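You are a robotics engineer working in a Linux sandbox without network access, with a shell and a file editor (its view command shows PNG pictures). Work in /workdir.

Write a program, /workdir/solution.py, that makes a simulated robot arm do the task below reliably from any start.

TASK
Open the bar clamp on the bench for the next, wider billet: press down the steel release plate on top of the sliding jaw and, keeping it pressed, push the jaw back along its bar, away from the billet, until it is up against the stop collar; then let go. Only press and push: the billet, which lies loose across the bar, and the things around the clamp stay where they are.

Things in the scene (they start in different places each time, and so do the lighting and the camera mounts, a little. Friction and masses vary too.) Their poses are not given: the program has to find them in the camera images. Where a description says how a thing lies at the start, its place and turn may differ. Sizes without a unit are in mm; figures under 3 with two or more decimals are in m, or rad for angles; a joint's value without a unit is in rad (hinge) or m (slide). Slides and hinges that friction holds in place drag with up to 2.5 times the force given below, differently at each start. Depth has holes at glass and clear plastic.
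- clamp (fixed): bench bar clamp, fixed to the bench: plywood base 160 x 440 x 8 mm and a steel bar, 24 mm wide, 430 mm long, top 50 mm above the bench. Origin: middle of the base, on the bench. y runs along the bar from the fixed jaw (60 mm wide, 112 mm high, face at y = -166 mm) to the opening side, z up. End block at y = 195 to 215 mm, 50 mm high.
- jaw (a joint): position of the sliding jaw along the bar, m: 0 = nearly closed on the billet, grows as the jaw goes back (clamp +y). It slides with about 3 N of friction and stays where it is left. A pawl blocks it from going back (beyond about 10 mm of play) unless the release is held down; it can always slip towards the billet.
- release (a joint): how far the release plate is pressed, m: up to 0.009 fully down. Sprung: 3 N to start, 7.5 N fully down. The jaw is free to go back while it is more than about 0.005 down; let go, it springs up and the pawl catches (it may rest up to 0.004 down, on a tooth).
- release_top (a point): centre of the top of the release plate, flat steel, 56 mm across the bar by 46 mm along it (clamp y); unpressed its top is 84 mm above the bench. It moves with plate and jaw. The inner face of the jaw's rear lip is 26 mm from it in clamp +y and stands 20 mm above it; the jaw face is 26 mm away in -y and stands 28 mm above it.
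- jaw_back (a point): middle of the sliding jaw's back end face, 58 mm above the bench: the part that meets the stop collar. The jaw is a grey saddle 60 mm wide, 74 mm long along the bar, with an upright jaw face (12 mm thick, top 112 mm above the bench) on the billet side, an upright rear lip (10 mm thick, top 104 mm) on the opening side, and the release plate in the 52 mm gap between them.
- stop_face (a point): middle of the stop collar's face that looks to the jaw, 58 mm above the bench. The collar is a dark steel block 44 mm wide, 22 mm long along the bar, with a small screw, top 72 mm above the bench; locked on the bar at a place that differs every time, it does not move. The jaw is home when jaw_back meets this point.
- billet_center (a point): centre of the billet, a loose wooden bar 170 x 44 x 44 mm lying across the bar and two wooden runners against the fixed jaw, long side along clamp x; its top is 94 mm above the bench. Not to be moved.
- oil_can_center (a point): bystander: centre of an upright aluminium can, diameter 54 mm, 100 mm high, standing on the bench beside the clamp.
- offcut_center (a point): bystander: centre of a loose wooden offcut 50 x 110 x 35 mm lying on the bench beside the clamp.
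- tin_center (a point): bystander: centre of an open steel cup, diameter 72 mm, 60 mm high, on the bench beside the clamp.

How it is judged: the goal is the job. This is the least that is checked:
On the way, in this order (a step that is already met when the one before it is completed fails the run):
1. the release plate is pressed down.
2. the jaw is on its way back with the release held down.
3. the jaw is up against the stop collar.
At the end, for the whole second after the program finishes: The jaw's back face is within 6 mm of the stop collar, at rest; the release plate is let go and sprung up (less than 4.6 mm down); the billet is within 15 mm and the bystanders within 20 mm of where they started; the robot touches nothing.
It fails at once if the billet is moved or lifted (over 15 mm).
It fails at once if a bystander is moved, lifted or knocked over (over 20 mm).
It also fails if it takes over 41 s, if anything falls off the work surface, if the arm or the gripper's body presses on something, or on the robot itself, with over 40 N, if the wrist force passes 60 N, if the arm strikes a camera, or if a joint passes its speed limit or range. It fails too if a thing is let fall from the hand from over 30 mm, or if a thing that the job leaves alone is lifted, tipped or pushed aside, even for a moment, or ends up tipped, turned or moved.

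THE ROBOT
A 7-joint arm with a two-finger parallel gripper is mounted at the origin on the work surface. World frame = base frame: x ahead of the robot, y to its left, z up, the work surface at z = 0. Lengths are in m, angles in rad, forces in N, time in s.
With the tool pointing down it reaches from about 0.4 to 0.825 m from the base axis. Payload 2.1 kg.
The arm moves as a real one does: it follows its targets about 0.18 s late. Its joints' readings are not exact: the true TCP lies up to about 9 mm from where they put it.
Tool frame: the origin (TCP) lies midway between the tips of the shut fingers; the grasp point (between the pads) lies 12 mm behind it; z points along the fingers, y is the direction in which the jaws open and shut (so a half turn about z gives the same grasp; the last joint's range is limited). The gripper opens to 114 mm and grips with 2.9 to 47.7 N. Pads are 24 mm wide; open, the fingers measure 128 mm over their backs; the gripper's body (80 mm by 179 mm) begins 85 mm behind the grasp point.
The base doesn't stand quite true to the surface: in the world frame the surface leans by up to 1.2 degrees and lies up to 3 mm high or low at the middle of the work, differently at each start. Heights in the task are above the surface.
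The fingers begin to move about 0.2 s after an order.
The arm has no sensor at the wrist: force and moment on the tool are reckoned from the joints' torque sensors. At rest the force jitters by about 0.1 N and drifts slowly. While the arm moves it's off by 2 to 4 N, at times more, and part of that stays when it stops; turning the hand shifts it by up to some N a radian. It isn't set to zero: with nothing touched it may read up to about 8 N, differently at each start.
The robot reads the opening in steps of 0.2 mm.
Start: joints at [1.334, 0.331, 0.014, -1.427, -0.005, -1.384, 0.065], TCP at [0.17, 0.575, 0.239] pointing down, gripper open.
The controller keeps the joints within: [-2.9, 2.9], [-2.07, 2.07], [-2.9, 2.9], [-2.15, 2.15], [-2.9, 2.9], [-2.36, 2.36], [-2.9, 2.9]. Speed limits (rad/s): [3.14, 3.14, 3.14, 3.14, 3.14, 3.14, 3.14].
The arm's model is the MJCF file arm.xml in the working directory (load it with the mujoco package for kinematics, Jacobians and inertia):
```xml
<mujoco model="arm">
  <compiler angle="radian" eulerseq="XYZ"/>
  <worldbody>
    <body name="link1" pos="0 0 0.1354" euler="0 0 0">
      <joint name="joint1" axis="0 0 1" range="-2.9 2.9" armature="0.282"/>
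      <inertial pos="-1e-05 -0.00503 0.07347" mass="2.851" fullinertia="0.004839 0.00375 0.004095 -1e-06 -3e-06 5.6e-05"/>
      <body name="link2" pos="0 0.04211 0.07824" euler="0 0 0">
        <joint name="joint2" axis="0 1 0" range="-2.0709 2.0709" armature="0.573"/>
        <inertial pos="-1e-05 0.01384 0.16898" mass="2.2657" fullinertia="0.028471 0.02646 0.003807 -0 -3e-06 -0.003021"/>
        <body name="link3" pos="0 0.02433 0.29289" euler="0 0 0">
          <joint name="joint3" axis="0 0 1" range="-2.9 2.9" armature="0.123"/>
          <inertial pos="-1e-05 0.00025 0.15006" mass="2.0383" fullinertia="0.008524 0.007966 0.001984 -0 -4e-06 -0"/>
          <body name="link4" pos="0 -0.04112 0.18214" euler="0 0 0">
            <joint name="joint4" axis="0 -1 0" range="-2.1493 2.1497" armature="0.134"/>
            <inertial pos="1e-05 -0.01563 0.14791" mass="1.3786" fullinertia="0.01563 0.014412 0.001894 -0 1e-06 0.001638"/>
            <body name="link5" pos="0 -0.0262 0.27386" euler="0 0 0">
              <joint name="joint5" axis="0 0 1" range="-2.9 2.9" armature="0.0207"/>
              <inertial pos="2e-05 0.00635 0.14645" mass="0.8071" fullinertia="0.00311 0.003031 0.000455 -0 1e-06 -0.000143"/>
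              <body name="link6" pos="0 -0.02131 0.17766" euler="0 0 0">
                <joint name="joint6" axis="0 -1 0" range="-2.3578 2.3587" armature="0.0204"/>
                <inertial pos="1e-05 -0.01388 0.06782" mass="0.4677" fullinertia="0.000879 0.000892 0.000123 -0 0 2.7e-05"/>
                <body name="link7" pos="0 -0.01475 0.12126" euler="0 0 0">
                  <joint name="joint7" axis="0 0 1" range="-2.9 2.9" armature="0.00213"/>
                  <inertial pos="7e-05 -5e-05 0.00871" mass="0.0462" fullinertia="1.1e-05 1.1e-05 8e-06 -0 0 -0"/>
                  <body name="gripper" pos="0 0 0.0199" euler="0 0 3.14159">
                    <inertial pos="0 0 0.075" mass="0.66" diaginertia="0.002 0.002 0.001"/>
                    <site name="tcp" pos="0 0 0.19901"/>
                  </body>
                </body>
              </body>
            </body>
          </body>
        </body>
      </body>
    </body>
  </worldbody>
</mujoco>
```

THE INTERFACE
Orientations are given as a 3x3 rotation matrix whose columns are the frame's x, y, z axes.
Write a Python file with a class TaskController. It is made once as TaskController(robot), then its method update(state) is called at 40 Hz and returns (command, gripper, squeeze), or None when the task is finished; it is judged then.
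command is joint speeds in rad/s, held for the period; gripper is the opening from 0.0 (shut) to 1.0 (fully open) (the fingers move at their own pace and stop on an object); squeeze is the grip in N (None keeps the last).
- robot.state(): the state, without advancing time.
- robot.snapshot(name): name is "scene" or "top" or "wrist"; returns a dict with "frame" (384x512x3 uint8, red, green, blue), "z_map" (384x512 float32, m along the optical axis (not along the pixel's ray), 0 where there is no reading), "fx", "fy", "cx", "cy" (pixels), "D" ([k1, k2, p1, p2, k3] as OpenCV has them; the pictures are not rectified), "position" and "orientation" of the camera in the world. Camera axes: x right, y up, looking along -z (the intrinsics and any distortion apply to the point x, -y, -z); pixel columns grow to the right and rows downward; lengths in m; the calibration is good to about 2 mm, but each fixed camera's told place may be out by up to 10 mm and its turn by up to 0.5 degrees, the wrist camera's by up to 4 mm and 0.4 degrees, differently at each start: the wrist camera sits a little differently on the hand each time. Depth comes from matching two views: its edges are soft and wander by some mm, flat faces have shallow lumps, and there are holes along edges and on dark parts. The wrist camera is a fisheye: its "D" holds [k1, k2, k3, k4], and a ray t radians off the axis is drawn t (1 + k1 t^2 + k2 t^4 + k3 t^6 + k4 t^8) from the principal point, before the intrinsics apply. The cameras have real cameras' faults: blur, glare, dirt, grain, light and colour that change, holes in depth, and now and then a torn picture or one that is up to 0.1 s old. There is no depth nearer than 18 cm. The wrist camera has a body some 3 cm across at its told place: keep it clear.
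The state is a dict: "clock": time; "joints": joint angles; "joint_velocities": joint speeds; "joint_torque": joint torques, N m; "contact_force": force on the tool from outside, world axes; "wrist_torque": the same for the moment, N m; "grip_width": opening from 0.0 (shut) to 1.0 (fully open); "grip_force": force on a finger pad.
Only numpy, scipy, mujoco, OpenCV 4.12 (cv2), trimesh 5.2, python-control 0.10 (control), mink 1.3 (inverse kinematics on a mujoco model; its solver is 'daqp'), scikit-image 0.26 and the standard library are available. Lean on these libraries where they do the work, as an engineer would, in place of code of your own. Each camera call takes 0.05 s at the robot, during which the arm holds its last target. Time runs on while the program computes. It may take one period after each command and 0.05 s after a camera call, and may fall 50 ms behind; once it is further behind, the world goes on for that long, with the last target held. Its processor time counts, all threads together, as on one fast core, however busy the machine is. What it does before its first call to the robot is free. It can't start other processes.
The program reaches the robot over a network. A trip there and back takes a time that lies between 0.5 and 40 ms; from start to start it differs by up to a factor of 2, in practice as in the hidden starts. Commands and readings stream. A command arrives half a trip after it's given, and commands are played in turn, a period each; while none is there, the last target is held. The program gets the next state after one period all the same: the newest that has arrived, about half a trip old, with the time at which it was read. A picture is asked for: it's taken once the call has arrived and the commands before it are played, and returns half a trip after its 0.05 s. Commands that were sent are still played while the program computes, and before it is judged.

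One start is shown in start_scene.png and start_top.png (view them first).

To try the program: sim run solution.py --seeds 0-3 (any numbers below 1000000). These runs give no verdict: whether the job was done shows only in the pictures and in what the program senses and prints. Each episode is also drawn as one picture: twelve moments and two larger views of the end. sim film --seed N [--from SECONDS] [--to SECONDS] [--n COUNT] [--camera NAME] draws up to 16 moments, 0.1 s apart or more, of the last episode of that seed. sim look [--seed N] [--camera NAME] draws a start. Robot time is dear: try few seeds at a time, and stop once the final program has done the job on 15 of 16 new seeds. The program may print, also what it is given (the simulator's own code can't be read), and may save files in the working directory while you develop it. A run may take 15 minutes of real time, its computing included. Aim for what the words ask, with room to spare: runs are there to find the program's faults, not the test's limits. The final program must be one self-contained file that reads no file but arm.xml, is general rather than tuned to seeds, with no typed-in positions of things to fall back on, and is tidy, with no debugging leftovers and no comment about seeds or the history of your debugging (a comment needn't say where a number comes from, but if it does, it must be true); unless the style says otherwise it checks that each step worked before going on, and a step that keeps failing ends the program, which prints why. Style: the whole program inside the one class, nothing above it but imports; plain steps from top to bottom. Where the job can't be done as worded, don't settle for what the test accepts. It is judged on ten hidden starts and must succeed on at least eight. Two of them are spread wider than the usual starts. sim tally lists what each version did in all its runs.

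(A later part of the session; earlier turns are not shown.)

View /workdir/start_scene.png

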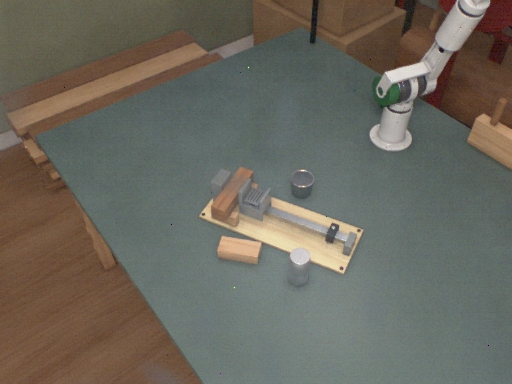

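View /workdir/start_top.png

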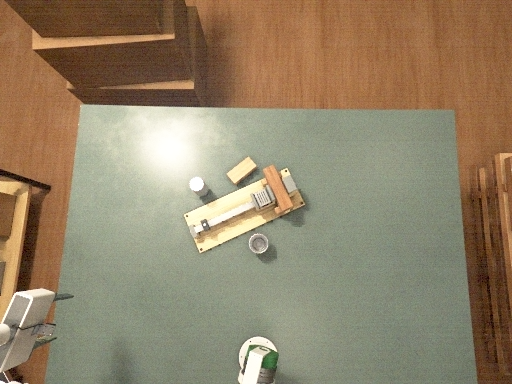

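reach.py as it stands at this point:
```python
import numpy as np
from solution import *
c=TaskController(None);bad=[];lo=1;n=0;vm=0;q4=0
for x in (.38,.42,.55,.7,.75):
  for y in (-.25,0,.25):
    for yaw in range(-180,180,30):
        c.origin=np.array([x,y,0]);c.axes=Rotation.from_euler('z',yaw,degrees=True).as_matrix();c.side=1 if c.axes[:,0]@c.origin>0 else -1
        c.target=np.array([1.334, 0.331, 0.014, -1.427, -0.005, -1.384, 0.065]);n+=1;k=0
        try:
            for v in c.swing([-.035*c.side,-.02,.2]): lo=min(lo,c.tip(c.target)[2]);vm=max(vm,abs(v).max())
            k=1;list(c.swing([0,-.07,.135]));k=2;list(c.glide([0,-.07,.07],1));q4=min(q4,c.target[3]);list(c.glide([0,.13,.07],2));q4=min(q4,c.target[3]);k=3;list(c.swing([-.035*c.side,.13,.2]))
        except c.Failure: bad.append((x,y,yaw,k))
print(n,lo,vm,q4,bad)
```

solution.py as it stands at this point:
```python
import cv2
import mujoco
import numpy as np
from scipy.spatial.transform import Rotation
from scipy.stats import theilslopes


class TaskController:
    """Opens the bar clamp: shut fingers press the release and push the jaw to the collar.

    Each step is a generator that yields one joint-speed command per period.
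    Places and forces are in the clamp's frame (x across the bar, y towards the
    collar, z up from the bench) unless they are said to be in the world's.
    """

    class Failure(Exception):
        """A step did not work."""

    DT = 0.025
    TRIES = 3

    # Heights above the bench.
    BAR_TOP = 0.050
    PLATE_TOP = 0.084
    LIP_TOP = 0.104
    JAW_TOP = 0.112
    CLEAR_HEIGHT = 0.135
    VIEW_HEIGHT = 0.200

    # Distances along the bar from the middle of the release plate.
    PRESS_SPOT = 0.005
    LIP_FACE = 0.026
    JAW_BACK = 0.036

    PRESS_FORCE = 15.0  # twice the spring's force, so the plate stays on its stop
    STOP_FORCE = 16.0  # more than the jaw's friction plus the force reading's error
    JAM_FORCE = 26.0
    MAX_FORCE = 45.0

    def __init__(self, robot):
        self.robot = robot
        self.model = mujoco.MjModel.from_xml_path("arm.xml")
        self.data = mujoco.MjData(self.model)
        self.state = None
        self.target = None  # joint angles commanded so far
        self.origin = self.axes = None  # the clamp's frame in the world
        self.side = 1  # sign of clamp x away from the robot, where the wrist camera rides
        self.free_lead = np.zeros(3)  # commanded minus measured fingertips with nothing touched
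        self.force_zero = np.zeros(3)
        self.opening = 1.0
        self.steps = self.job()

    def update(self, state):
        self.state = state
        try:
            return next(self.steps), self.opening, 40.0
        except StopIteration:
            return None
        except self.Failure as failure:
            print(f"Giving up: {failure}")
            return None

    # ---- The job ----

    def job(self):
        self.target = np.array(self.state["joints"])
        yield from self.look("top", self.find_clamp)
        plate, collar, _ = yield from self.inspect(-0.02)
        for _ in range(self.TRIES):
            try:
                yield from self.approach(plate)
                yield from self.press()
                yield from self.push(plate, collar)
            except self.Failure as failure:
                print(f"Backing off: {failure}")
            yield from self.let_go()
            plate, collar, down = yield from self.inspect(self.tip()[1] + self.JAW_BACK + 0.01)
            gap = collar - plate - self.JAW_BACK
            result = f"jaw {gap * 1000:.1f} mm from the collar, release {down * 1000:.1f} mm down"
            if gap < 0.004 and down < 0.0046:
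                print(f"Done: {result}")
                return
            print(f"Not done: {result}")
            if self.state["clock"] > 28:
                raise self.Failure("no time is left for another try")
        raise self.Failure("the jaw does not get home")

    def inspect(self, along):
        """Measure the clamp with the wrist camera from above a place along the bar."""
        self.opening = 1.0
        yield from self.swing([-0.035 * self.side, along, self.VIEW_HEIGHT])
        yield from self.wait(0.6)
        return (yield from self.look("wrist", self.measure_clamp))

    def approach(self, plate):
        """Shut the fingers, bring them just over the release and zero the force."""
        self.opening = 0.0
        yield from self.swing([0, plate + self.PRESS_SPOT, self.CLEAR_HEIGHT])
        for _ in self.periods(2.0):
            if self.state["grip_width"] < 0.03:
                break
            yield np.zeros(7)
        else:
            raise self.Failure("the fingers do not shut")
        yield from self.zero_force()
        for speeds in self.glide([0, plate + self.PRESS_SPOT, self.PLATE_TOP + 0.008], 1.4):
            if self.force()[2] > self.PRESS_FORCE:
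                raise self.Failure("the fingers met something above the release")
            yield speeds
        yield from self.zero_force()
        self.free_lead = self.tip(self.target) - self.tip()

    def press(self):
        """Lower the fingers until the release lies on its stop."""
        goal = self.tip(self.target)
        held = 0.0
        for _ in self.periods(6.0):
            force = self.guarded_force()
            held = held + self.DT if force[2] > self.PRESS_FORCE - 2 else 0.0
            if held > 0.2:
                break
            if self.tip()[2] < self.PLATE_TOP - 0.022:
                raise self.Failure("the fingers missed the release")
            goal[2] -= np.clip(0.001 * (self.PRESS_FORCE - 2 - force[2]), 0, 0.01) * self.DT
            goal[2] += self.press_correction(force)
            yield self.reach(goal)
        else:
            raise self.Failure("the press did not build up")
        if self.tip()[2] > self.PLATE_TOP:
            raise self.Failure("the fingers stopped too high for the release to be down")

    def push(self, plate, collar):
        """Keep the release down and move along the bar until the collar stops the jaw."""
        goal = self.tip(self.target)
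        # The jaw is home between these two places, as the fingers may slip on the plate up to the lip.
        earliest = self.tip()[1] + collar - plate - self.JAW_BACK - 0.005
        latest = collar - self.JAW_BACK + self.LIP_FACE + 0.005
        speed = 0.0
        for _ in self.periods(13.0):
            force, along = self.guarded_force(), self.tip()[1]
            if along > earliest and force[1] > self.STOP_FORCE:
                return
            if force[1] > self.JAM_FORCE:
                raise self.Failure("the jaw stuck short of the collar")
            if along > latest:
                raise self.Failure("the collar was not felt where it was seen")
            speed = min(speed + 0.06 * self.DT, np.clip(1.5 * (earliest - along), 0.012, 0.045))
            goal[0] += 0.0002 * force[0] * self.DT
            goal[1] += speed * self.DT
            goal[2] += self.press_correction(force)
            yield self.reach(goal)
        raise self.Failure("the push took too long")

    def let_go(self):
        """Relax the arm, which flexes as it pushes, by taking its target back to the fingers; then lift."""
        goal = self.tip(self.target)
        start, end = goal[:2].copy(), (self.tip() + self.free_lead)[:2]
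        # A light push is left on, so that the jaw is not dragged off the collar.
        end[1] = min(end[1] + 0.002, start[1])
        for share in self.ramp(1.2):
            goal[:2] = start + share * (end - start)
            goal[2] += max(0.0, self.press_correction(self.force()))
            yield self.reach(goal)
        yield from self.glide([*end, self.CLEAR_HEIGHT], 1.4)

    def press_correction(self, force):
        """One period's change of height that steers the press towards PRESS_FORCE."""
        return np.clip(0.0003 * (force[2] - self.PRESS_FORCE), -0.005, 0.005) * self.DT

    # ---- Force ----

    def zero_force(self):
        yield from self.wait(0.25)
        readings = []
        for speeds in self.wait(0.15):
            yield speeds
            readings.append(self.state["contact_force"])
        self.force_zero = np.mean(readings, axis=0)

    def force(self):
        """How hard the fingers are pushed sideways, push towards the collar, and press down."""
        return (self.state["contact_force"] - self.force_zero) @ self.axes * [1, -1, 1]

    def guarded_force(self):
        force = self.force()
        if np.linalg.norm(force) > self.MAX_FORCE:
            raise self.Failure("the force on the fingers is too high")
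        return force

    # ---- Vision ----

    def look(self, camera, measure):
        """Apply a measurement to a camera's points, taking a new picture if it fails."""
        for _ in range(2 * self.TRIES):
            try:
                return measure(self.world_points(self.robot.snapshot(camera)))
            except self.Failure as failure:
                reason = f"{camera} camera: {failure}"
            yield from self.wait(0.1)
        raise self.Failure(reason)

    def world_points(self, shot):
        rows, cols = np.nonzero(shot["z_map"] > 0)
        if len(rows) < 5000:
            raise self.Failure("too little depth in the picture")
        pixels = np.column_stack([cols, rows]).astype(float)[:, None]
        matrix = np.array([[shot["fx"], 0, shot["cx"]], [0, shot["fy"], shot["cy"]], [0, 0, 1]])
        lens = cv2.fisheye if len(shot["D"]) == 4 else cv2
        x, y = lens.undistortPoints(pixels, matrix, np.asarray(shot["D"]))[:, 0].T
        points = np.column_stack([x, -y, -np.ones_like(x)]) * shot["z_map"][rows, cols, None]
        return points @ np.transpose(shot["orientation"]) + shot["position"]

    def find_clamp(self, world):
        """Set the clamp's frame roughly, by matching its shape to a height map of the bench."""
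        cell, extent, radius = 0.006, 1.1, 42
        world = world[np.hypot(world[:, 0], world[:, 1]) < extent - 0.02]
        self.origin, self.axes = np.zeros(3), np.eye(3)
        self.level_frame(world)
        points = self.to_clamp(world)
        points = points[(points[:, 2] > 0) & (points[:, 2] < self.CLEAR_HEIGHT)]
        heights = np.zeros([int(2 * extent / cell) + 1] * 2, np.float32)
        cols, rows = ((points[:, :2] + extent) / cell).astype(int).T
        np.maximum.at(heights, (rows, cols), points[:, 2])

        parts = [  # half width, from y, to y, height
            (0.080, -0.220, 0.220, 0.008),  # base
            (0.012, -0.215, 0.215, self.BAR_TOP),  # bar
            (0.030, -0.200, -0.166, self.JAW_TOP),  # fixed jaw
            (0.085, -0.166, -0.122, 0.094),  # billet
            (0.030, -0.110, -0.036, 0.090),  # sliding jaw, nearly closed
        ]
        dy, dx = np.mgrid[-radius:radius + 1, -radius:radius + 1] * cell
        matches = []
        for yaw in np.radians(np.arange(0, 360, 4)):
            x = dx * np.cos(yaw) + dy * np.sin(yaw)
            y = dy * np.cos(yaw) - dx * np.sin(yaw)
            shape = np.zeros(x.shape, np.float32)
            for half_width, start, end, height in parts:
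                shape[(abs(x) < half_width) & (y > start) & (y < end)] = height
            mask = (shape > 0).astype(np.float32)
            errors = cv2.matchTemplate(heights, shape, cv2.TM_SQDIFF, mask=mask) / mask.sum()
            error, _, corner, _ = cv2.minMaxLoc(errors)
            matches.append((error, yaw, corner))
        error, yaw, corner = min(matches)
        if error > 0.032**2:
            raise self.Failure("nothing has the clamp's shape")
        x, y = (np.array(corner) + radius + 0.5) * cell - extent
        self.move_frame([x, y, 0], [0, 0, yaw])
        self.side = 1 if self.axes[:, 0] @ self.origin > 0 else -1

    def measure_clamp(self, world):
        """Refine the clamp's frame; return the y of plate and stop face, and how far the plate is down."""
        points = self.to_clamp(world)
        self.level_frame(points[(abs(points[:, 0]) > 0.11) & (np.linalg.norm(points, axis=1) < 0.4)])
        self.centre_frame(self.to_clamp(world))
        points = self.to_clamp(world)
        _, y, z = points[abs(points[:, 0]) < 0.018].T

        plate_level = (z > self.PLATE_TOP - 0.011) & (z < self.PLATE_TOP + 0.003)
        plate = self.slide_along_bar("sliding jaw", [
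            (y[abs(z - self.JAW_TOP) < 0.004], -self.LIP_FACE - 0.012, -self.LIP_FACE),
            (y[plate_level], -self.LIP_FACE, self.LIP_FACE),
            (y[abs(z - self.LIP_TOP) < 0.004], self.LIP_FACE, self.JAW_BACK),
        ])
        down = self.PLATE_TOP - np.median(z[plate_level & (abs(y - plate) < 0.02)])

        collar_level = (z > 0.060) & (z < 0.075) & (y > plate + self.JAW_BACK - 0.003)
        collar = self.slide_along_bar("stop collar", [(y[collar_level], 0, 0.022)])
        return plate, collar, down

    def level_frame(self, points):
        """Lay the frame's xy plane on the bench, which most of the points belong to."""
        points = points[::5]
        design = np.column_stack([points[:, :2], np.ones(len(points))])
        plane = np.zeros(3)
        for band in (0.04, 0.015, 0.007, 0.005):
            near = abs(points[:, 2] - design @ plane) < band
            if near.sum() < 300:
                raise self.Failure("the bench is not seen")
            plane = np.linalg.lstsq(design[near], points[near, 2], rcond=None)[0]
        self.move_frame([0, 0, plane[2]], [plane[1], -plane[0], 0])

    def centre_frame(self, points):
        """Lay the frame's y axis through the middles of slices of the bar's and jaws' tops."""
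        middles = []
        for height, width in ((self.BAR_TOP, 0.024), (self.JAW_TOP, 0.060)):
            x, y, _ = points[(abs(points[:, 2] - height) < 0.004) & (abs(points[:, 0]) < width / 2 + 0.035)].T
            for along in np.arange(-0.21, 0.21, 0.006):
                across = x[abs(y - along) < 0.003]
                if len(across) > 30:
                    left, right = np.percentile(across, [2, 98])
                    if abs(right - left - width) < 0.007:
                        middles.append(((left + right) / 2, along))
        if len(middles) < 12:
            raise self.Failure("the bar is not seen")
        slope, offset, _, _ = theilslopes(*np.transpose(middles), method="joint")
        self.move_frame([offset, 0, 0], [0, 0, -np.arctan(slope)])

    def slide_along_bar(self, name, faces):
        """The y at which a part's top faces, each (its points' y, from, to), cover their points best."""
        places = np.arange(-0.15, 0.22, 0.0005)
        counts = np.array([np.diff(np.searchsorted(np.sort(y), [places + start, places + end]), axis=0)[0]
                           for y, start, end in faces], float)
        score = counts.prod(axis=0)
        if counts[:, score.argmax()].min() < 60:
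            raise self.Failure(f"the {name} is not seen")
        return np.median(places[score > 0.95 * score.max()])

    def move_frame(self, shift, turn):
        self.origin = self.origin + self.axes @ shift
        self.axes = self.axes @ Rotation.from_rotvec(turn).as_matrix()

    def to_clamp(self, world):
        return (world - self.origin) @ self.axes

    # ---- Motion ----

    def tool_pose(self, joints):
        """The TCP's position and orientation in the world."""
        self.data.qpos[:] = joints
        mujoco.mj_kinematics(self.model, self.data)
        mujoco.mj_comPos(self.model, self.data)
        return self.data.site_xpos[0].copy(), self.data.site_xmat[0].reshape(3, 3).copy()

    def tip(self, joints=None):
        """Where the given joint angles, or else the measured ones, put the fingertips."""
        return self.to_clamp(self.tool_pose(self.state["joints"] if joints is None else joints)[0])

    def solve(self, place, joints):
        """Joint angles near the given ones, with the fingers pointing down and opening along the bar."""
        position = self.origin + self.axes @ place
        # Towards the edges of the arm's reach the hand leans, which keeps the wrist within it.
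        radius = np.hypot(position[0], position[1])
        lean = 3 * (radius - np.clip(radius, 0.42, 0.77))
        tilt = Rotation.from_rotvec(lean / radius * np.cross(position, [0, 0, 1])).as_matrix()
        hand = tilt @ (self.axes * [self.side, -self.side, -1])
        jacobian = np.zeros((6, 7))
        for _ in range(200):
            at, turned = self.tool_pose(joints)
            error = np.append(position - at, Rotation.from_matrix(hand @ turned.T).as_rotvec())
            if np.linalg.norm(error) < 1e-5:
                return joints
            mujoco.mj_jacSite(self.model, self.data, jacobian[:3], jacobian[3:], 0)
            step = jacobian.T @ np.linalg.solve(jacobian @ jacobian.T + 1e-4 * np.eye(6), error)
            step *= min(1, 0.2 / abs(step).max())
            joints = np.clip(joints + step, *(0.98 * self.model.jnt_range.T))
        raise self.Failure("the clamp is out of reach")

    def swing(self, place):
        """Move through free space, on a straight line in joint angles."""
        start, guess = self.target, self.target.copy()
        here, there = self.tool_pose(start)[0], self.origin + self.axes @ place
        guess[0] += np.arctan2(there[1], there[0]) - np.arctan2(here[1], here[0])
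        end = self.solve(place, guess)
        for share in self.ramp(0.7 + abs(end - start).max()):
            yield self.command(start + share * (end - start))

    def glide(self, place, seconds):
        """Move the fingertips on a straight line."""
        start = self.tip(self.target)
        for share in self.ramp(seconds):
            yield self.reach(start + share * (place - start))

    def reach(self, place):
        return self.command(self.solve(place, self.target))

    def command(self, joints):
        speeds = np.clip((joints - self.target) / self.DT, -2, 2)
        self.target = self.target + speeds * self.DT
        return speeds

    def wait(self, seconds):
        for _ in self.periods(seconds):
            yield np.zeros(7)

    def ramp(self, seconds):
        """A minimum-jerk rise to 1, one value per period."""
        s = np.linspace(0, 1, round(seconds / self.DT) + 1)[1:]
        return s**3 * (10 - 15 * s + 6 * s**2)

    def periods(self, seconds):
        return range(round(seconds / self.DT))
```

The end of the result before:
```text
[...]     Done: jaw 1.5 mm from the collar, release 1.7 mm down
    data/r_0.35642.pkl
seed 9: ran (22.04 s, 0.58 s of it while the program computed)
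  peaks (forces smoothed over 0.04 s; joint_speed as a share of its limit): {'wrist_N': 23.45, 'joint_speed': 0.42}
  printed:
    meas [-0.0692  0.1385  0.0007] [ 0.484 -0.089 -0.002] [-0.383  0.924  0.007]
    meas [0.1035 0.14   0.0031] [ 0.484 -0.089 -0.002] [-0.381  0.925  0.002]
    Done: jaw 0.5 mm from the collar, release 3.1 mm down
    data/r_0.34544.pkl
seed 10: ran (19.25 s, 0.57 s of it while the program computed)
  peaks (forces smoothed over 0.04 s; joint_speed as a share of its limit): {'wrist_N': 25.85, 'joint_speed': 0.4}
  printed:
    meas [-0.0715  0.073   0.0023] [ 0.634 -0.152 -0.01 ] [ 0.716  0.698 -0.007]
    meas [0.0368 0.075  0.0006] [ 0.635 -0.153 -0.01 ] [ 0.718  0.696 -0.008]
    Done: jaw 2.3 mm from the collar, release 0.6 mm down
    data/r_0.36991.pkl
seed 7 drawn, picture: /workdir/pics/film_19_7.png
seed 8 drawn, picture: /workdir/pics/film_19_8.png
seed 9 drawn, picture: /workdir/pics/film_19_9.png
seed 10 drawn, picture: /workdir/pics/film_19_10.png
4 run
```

```bash
cd /workdir; sed -i 's/np.clip(radius, 0.42, 0.77)/np.clip(radius, 0.445, 0.77)/' solution.py; cat solution.py tail.txt > dev.py; python reach.py
cat > v4.py <<'E'
import pickle,glob,os,sys,numpy as np
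from solution import *
import matplotlib; matplotlib.use('Agg'); import matplotlib.pyplot as plt
fs=sorted(glob.glob('data/r_*'),key=os.path.getmtime)[-4:]
fig,ax=plt.subplots(4,2,figsize=(16,16))
for a,f in zip(ax,fs):
    _,sh=pickle.load(open(f,'rb'));c=TaskController(None);c.find_clamp(c.world_points(sh[0][1]));c.measure_clamp(c.world_points(sh[1][1]))
    w=c.world_points(sh[-1][1]);p,k,d=c.measure_clamp(w);P=c.to_clamp(w);P=P[abs(P[:,0])<.018]
    a[0].imshow(sh[-1][1]['frame'][80:240,140:370]);a[1].plot(P[:,1],P[:,2],'.',ms=2);a[1].set_xlim(p-.05,k+.04);a[1].set_ylim(.04,.12);a[1].axvline(p+.036,c='r');a[1].axvline(k,c='g');a[1].axvline(k+.022,c='g')
plt.tight_layout();plt.savefig('o.png')
E
python v4.py
```

View /workdir/o.png

View /workdir/pics/film_19_10.png

```text
180 0.19999382234332252 1.3886129653616086 -2.0942738052314027 [(0.38, 0, 60, 2), (0.38, 0, 90, 2)]
```

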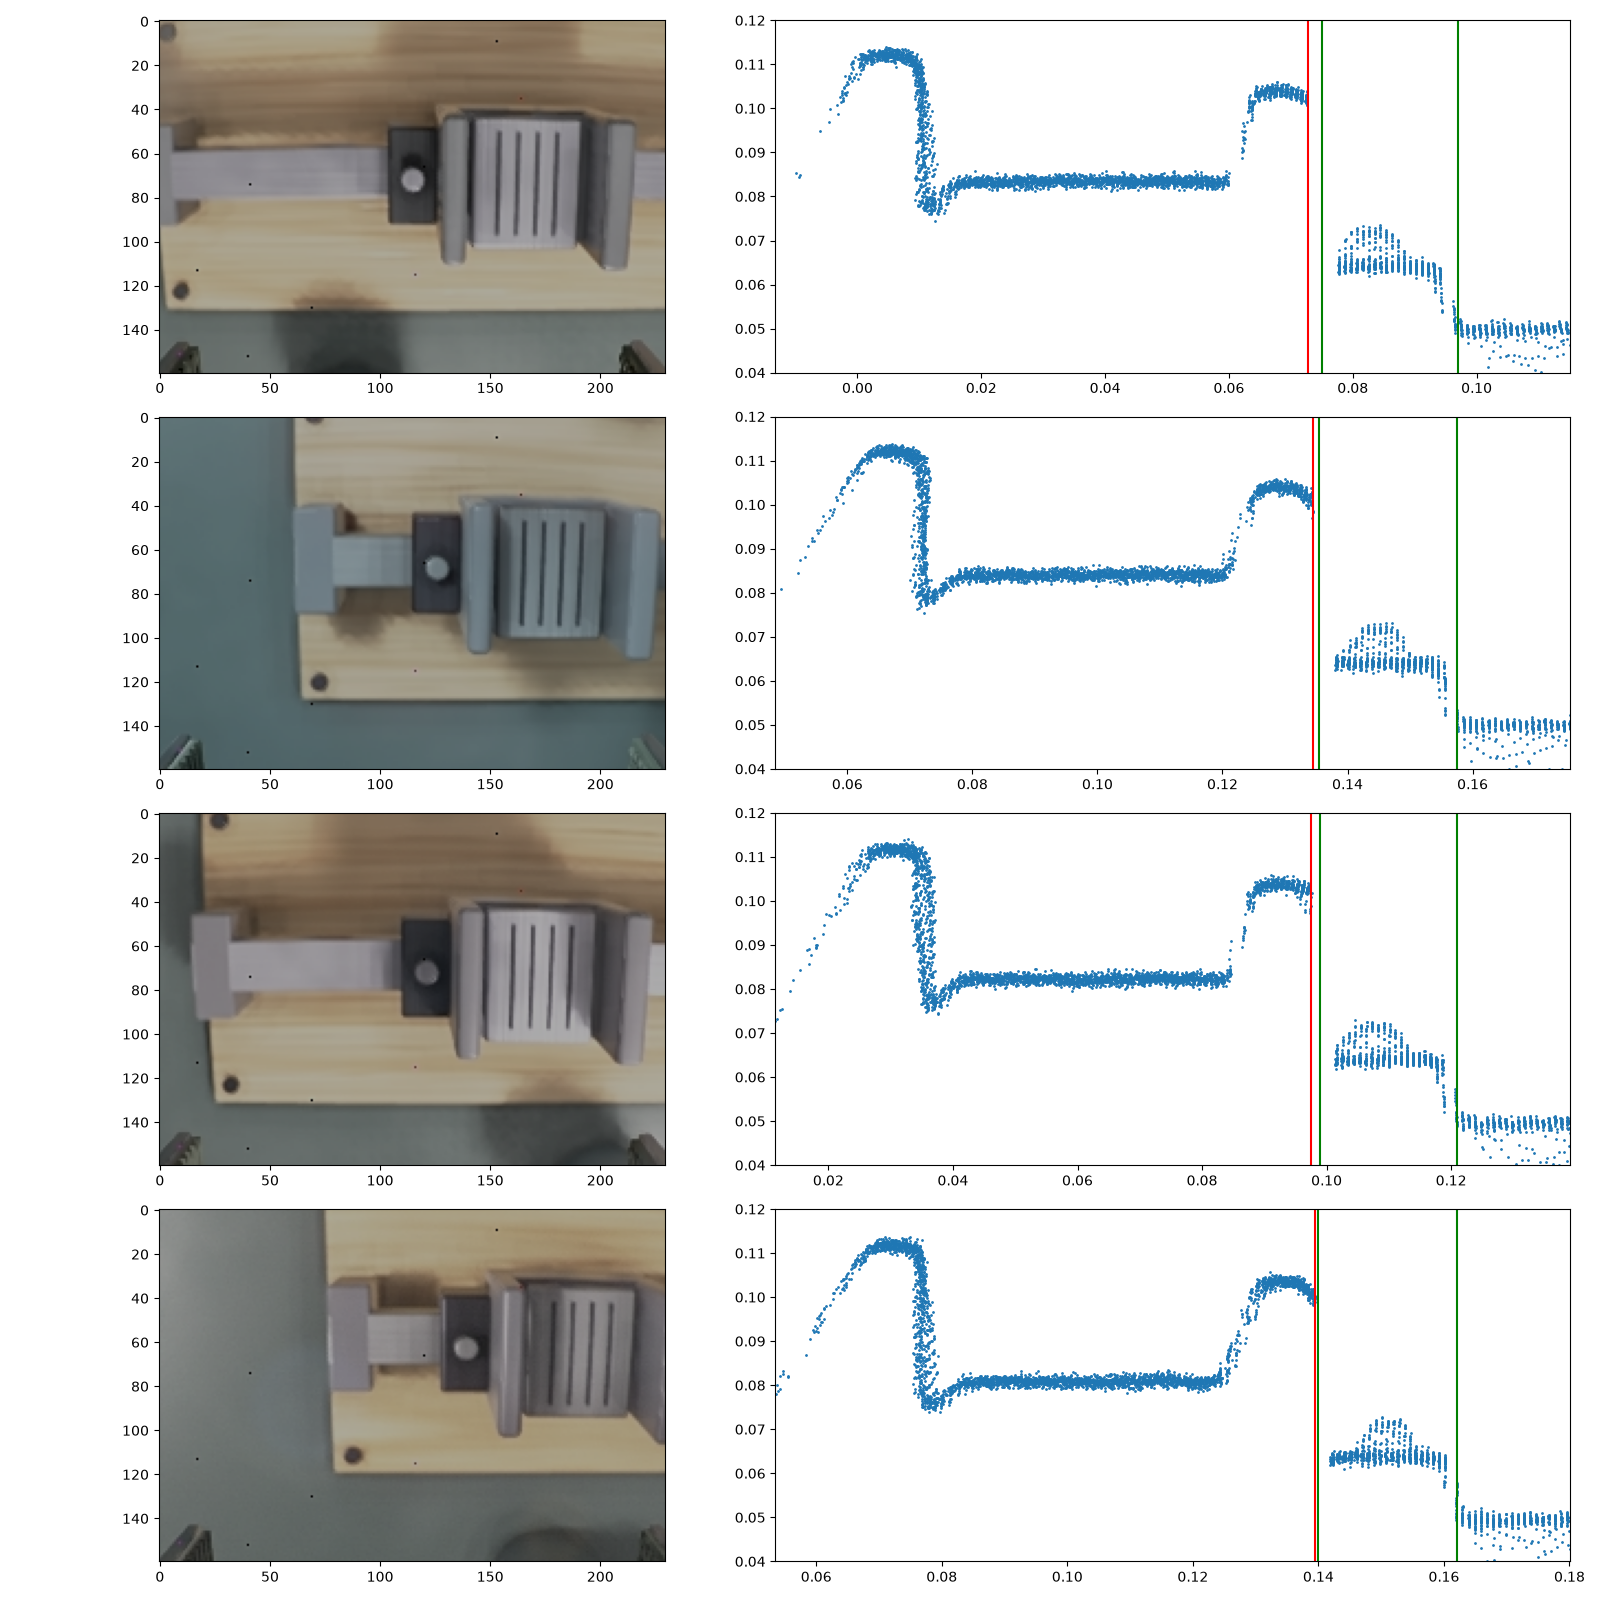

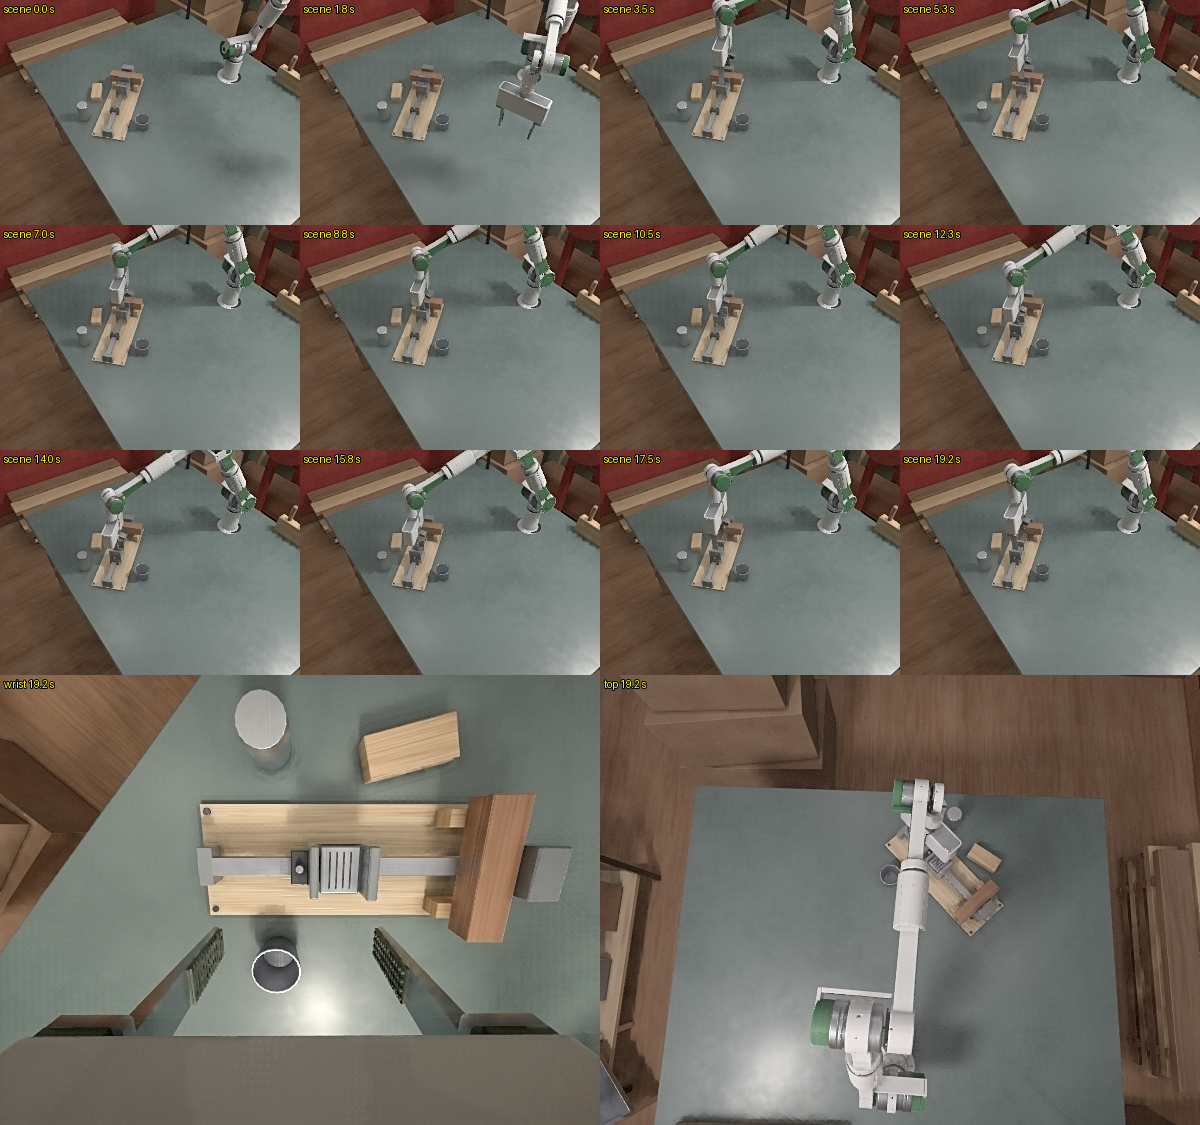

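```bash
cd /workdir; python - <<'E'
s=open('solution.py').read()
s=s.replace("""            plate, collar, down = yield from self.inspect(self.tip()[1] + self.JAW_BACK + 0.01)""","""            # Look from behind the jaw, so that its lip does not hide the collar.
            plate, collar, down = yield from self.inspect(self.tip()[1] + self.JAW_BACK + 0.035)""")
open('solution.py','w').write(s)
E
sim run solution.py --seeds 100-107
```

```text
seed 100: ran (19.44 s, 0.59 s of it while the program computed)
  peaks (forces smoothed over 0.04 s; joint_speed as a share of its limit): {'wrist_N': 28.29, 'joint_speed': 0.36}
  printed:
    Done: jaw -0.5 mm from the collar, release 2.6 mm down
seed 101: ran (21.66 s, 0.57 s of it while the program computed)
  peaks (forces smoothed over 0.04 s; joint_speed as a share of its limit): {'wrist_N': 21.41, 'joint_speed': 0.41}
  printed:
    Done: jaw 0.5 mm from the collar, release 2.7 mm down
seed 102: ran (20.38 s, 0.61 s of it while the program computed)
  peaks (forces smoothed over 0.04 s; joint_speed as a share of its limit): {'wrist_N': 20.71, 'joint_speed': 0.39}
  printed:
    Done: jaw -1.7 mm from the collar, release -0.7 mm down
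seed 103: ran (20.27 s, 0.58 s of it while the program computed)
  peaks (forces smoothed over 0.04 s; joint_speed as a share of its limit): {'wrist_N': 30.07, 'joint_speed': 0.42}
  printed:
    Done: jaw 0.5 mm from the collar, release -0.1 mm down
seed 104: ran (20.21 s, 0.53 s of it while the program computed)
  peaks (forces smoothed over 0.04 s; joint_speed as a share of its limit): {'wrist_N': 24.65, 'joint_speed': 0.37}
  printed:
    Done: jaw 0.3 mm from the collar, release 0.3 mm down
seed 105: ran (19.52 s, 0.55 s of it while the program computed)
  peaks (forces smoothed over 0.04 s; joint_speed as a share of its limit): {'wrist_N': 22.08, 'joint_speed': 0.36}
  printed:
    Done: jaw 0.0 mm from the collar, release -0.1 mm down
seed 106: ran (20.81 s, 0.55 s of it while the program computed)
  peaks (forces smoothed over 0.04 s; joint_speed as a share of its limit): {'wrist_N': 22.36, 'joint_speed': 0.43}
  printed:
    Done: jaw -1.0 mm from the collar, release 2.5 mm down
seed 107: ran (20.61 s, 0.58 s of it while the program computed)
  peaks (forces smoothed over 0.04 s; joint_speed as a share of its limit): {'wrist_N': 21.22, 'joint_speed': 0.41}
  printed:
    Done: jaw -1.5 mm from the collar, release 1.0 mm down
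seed 100 drawn, picture: /workdir/pics/film_27_100.png
seed 101 drawn, picture: /workdir/pics/film_27_101.png
seed 102 drawn, picture: /workdir/pics/film_27_102.png
seed 103 drawn, picture: /workdir/pics/film_27_103.png
seed 104 drawn, picture: /workdir/pics/film_27_104.png
seed 105 drawn, picture: /workdir/pics/film_27_105.png
seed 106 drawn, picture: /workdir/pics/film_27_106.png
seed 107 drawn, picture: /workdir/pics/film_27_107.png
8 run
```

```bash
cd /workdir; sim tally; ls pics | grep -E '_1[01][0-9]\.png'
```

```text
version 1, probe.py: 4 runs, on seeds 0-3; peak wrist force 0 N, highest fall 0 mm, largest shift of a thing to be left alone 0 mm
version 2, base.py: 4 runs, on seeds 2-5; peak wrist force 1 N, highest fall 0 mm, largest shift of a thing to be left alone 0 mm
version 3, dev.py: 3 runs, on seeds 0-2; peak wrist force 29 N, highest fall 0 mm, largest shift of a thing to be left alone 0 mm
version 4, dev.py: 4 runs, on seeds 3-6; peak wrist force 28 N, highest fall 0 mm, largest shift of a thing to be left alone 0 mm
version 5, dev.py: 4 runs, on seeds 7-10; peak wrist force 26 N, highest fall 0 mm, largest shift of a thing to be left alone 0 mm
version 6, solution.py as it stands: 8 runs, on seeds 100-107; peak wrist force 30 N, highest fall 0 mm, largest shift of a thing to be left alone 0 mm
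film_27_100.png
film_27_101.png
film_27_102.png
film_27_103.png
film_27_104.png
film_27_105.png
film_27_106.png
film_27_107.png
```

```bash
cd /workdir; sim run solution.py --seeds 108-115 | grep -v drawn; sim tally | tail -1; python - <<'E'
import cv2,glob,numpy as np
t=[]
for s in range(100,116):
    im=cv2.imread(glob.glob(f'pics/film_*_{s}.png')[0])[675:1035,80:600].copy();cv2.putText(im,str(s),(5,25),0,.8,(0,255,255),2);t.append(im)
cv2.imwrite('o.png',np.vstack([np.hstack(t[i:i+4]) for i in range(0,16,4)]))
E
```

View /workdir/o.png

```text
seed 108: ran (18.6 s, 0.57 s of it while the program computed)
  peaks (forces smoothed over 0.04 s; joint_speed as a share of its limit): {'wrist_N': 24.85, 'joint_speed': 0.36}
  printed:
    Done: jaw 0.5 mm from the collar, release 0.6 mm down
seed 109: ran (19.15 s, 0.57 s of it while the program computed)
  peaks (forces smoothed over 0.04 s; joint_speed as a share of its limit): {'wrist_N': 26.57, 'joint_speed': 0.37}
  printed:
    Done: jaw -0.2 mm from the collar, release 0.4 mm down
seed 110: ran (20.71 s, 0.58 s of it while the program computed)
  peaks (forces smoothed over 0.04 s; joint_speed as a share of its limit): {'wrist_N': 25.37, 'joint_speed': 0.37}
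  printed:
    Done: jaw 0.5 mm from the collar, release -0.2 mm down
seed 111: ran (19.8 s, 0.57 s of it while the program computed)
  peaks (forces smoothed over 0.04 s; joint_speed as a share of its limit): {'wrist_N': 23.1, 'joint_speed': 0.4}
  printed:
    Done: jaw -1.5 mm from the collar, release -0.2 mm down
seed 112: ran (19.57 s, 0.56 s of it while the program computed)
  peaks (forces smoothed over 0.04 s; joint_speed as a share of its limit): {'wrist_N': 27.34, 'joint_speed': 0.33}
  printed:
    Done: jaw -0.5 mm from the collar, release 2.3 mm down
seed 113: ran (21.42 s, 0.54 s of it while the program computed)
  peaks (forces smoothed over 0.04 s; joint_speed as a share of its limit): {'wrist_N': 22.29, 'joint_speed': 0.39}
  printed:
    Done: jaw 0.5 mm from the collar, release -0.2 mm down
seed 114: ran (21.44 s, 0.58 s of it while the program computed)
  peaks (forces smoothed over 0.04 s; joint_speed as a share of its limit): {'wrist_N': 19.69, 'joint_speed': 0.39}
  printed:
    Done: jaw -1.5 mm from the collar, release -0.1 mm down
seed 115: ran (20.42 s, 0.57 s of it while the program computed)
  peaks (forces smoothed over 0.04 s; joint_speed as a share of its limit): {'wrist_N': 21.85, 'joint_speed': 0.4}
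  printed:
    Done: jaw -1.2 mm from the collar, release -0.1 mm down
8 run
version 6, solution.py as it stands: 16 runs, on seeds 100-115; peak wrist force 30 N, highest fall 0 mm, largest shift of a thing to be left alone 0 mm
```

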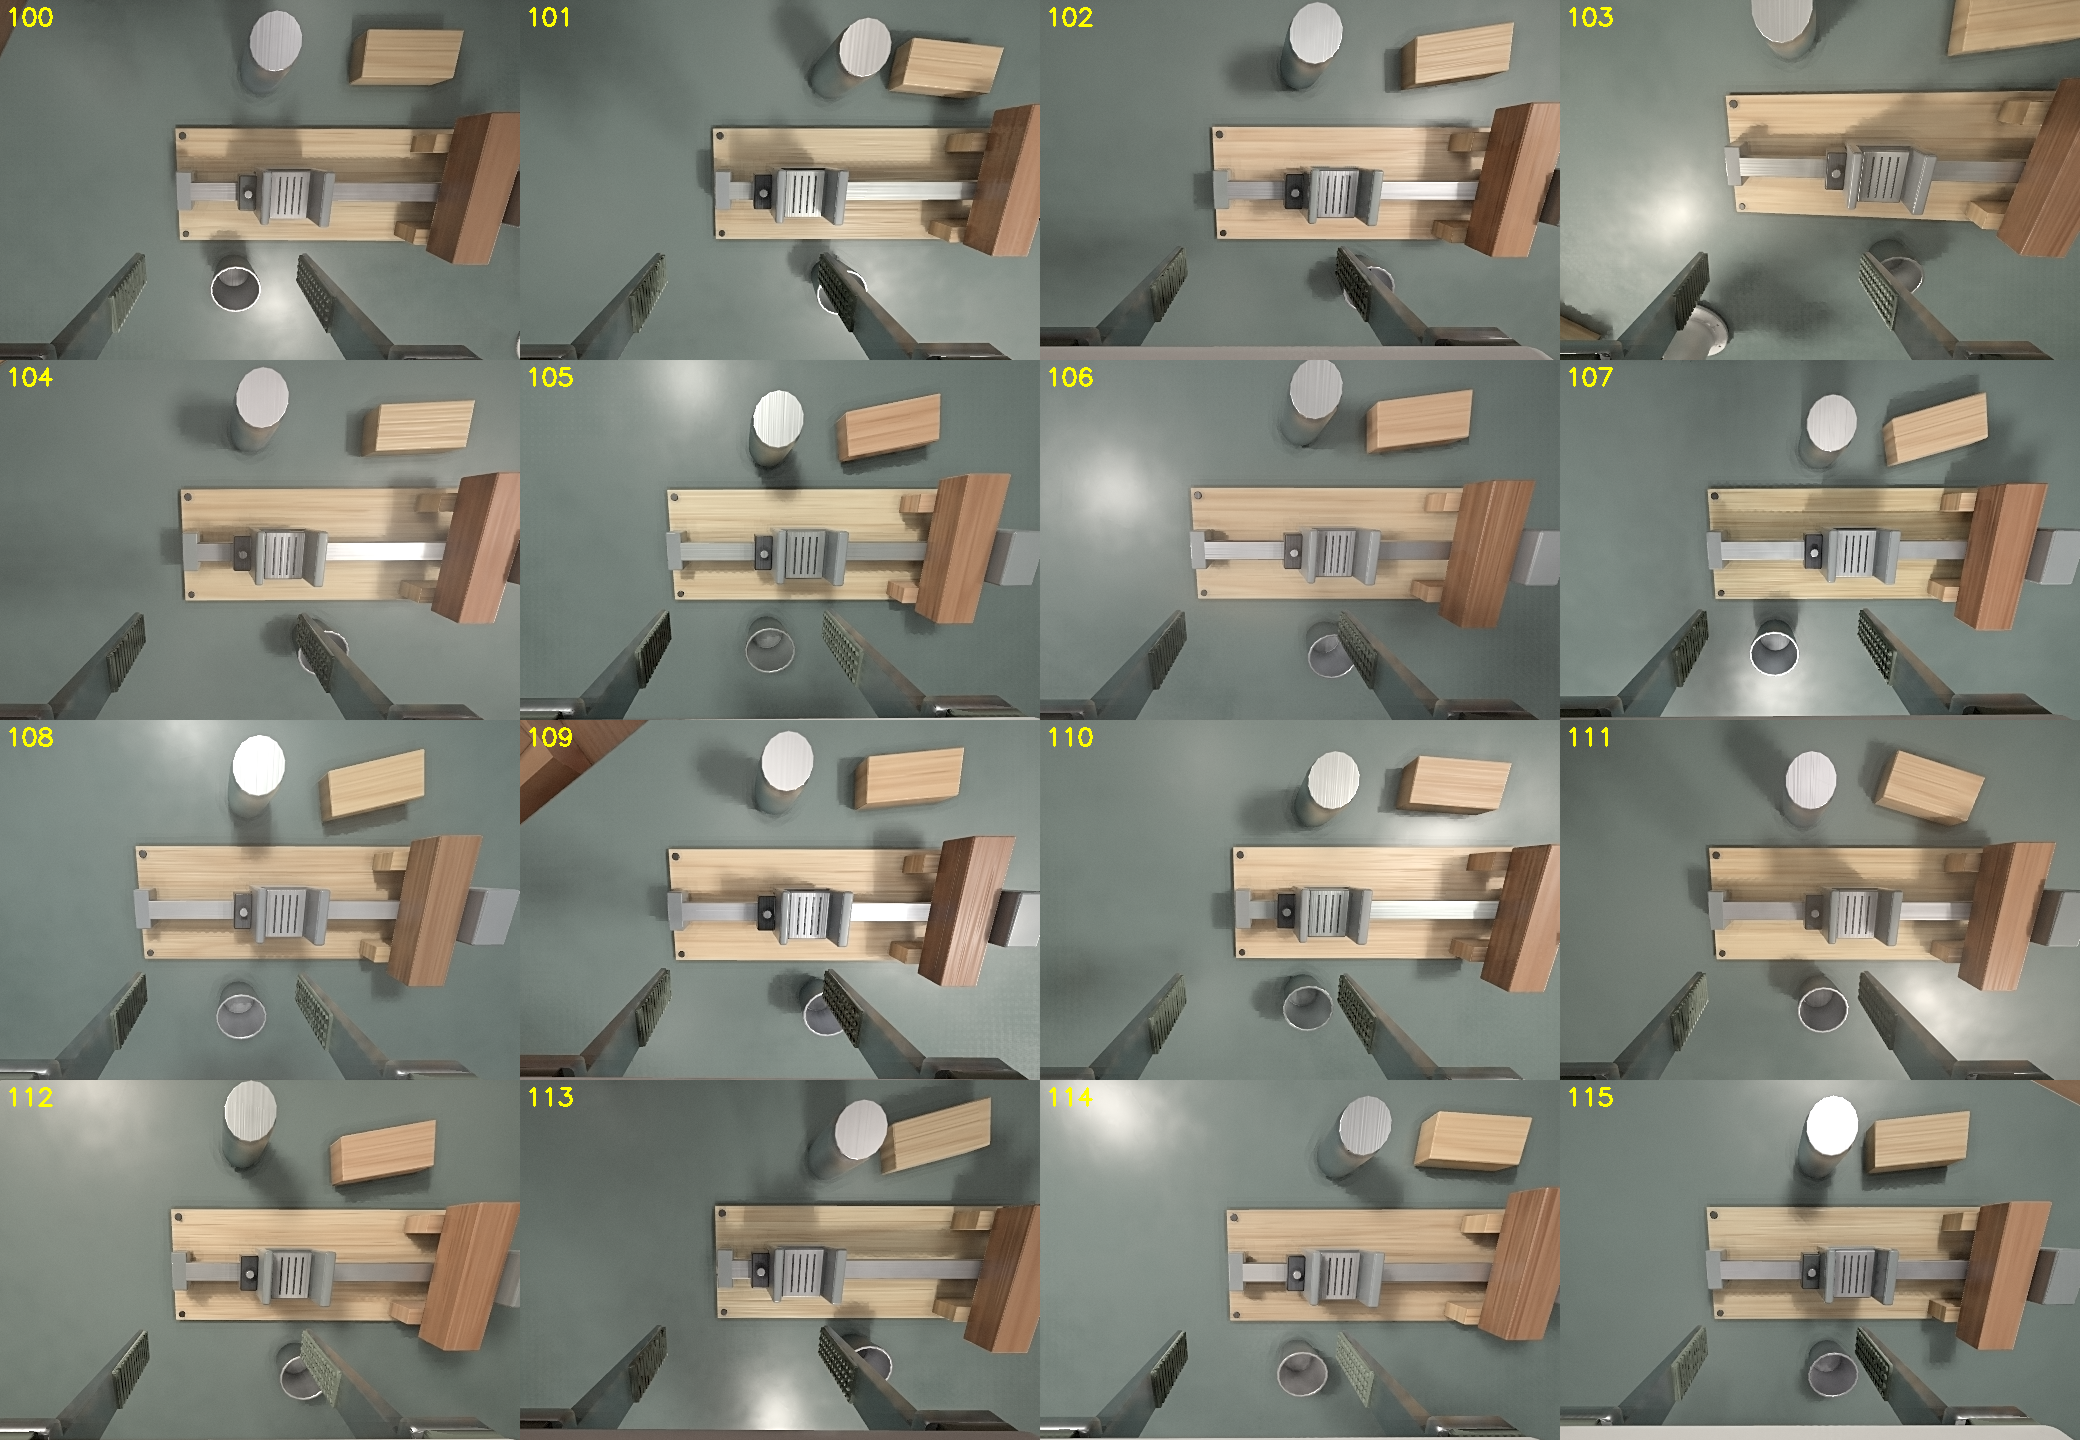

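```bash
cd /workdir; mkdir -p dev && mv probe.py base.py dev.py tail.txt pl.py reach.py v.py v2.py v3.py v4.py o.png data dev/; ls; grep -n "print\|open(" solution.py; sim tally | tail -1
```

```text
arm.xml
dev
pics
solution.py
start_scene.png
start_top.png
60:            print(f"Giving up: {failure}")
75:                print(f"Backing off: {failure}")
82:                print(f"Done: {result}")
84:            print(f"Not done: {result}")
version 6, solution.py as it stands: 16 runs, on seeds 100-115; peak wrist force 30 N, highest fall 0 mm, largest shift of a thing to be left alone 0 mm
```

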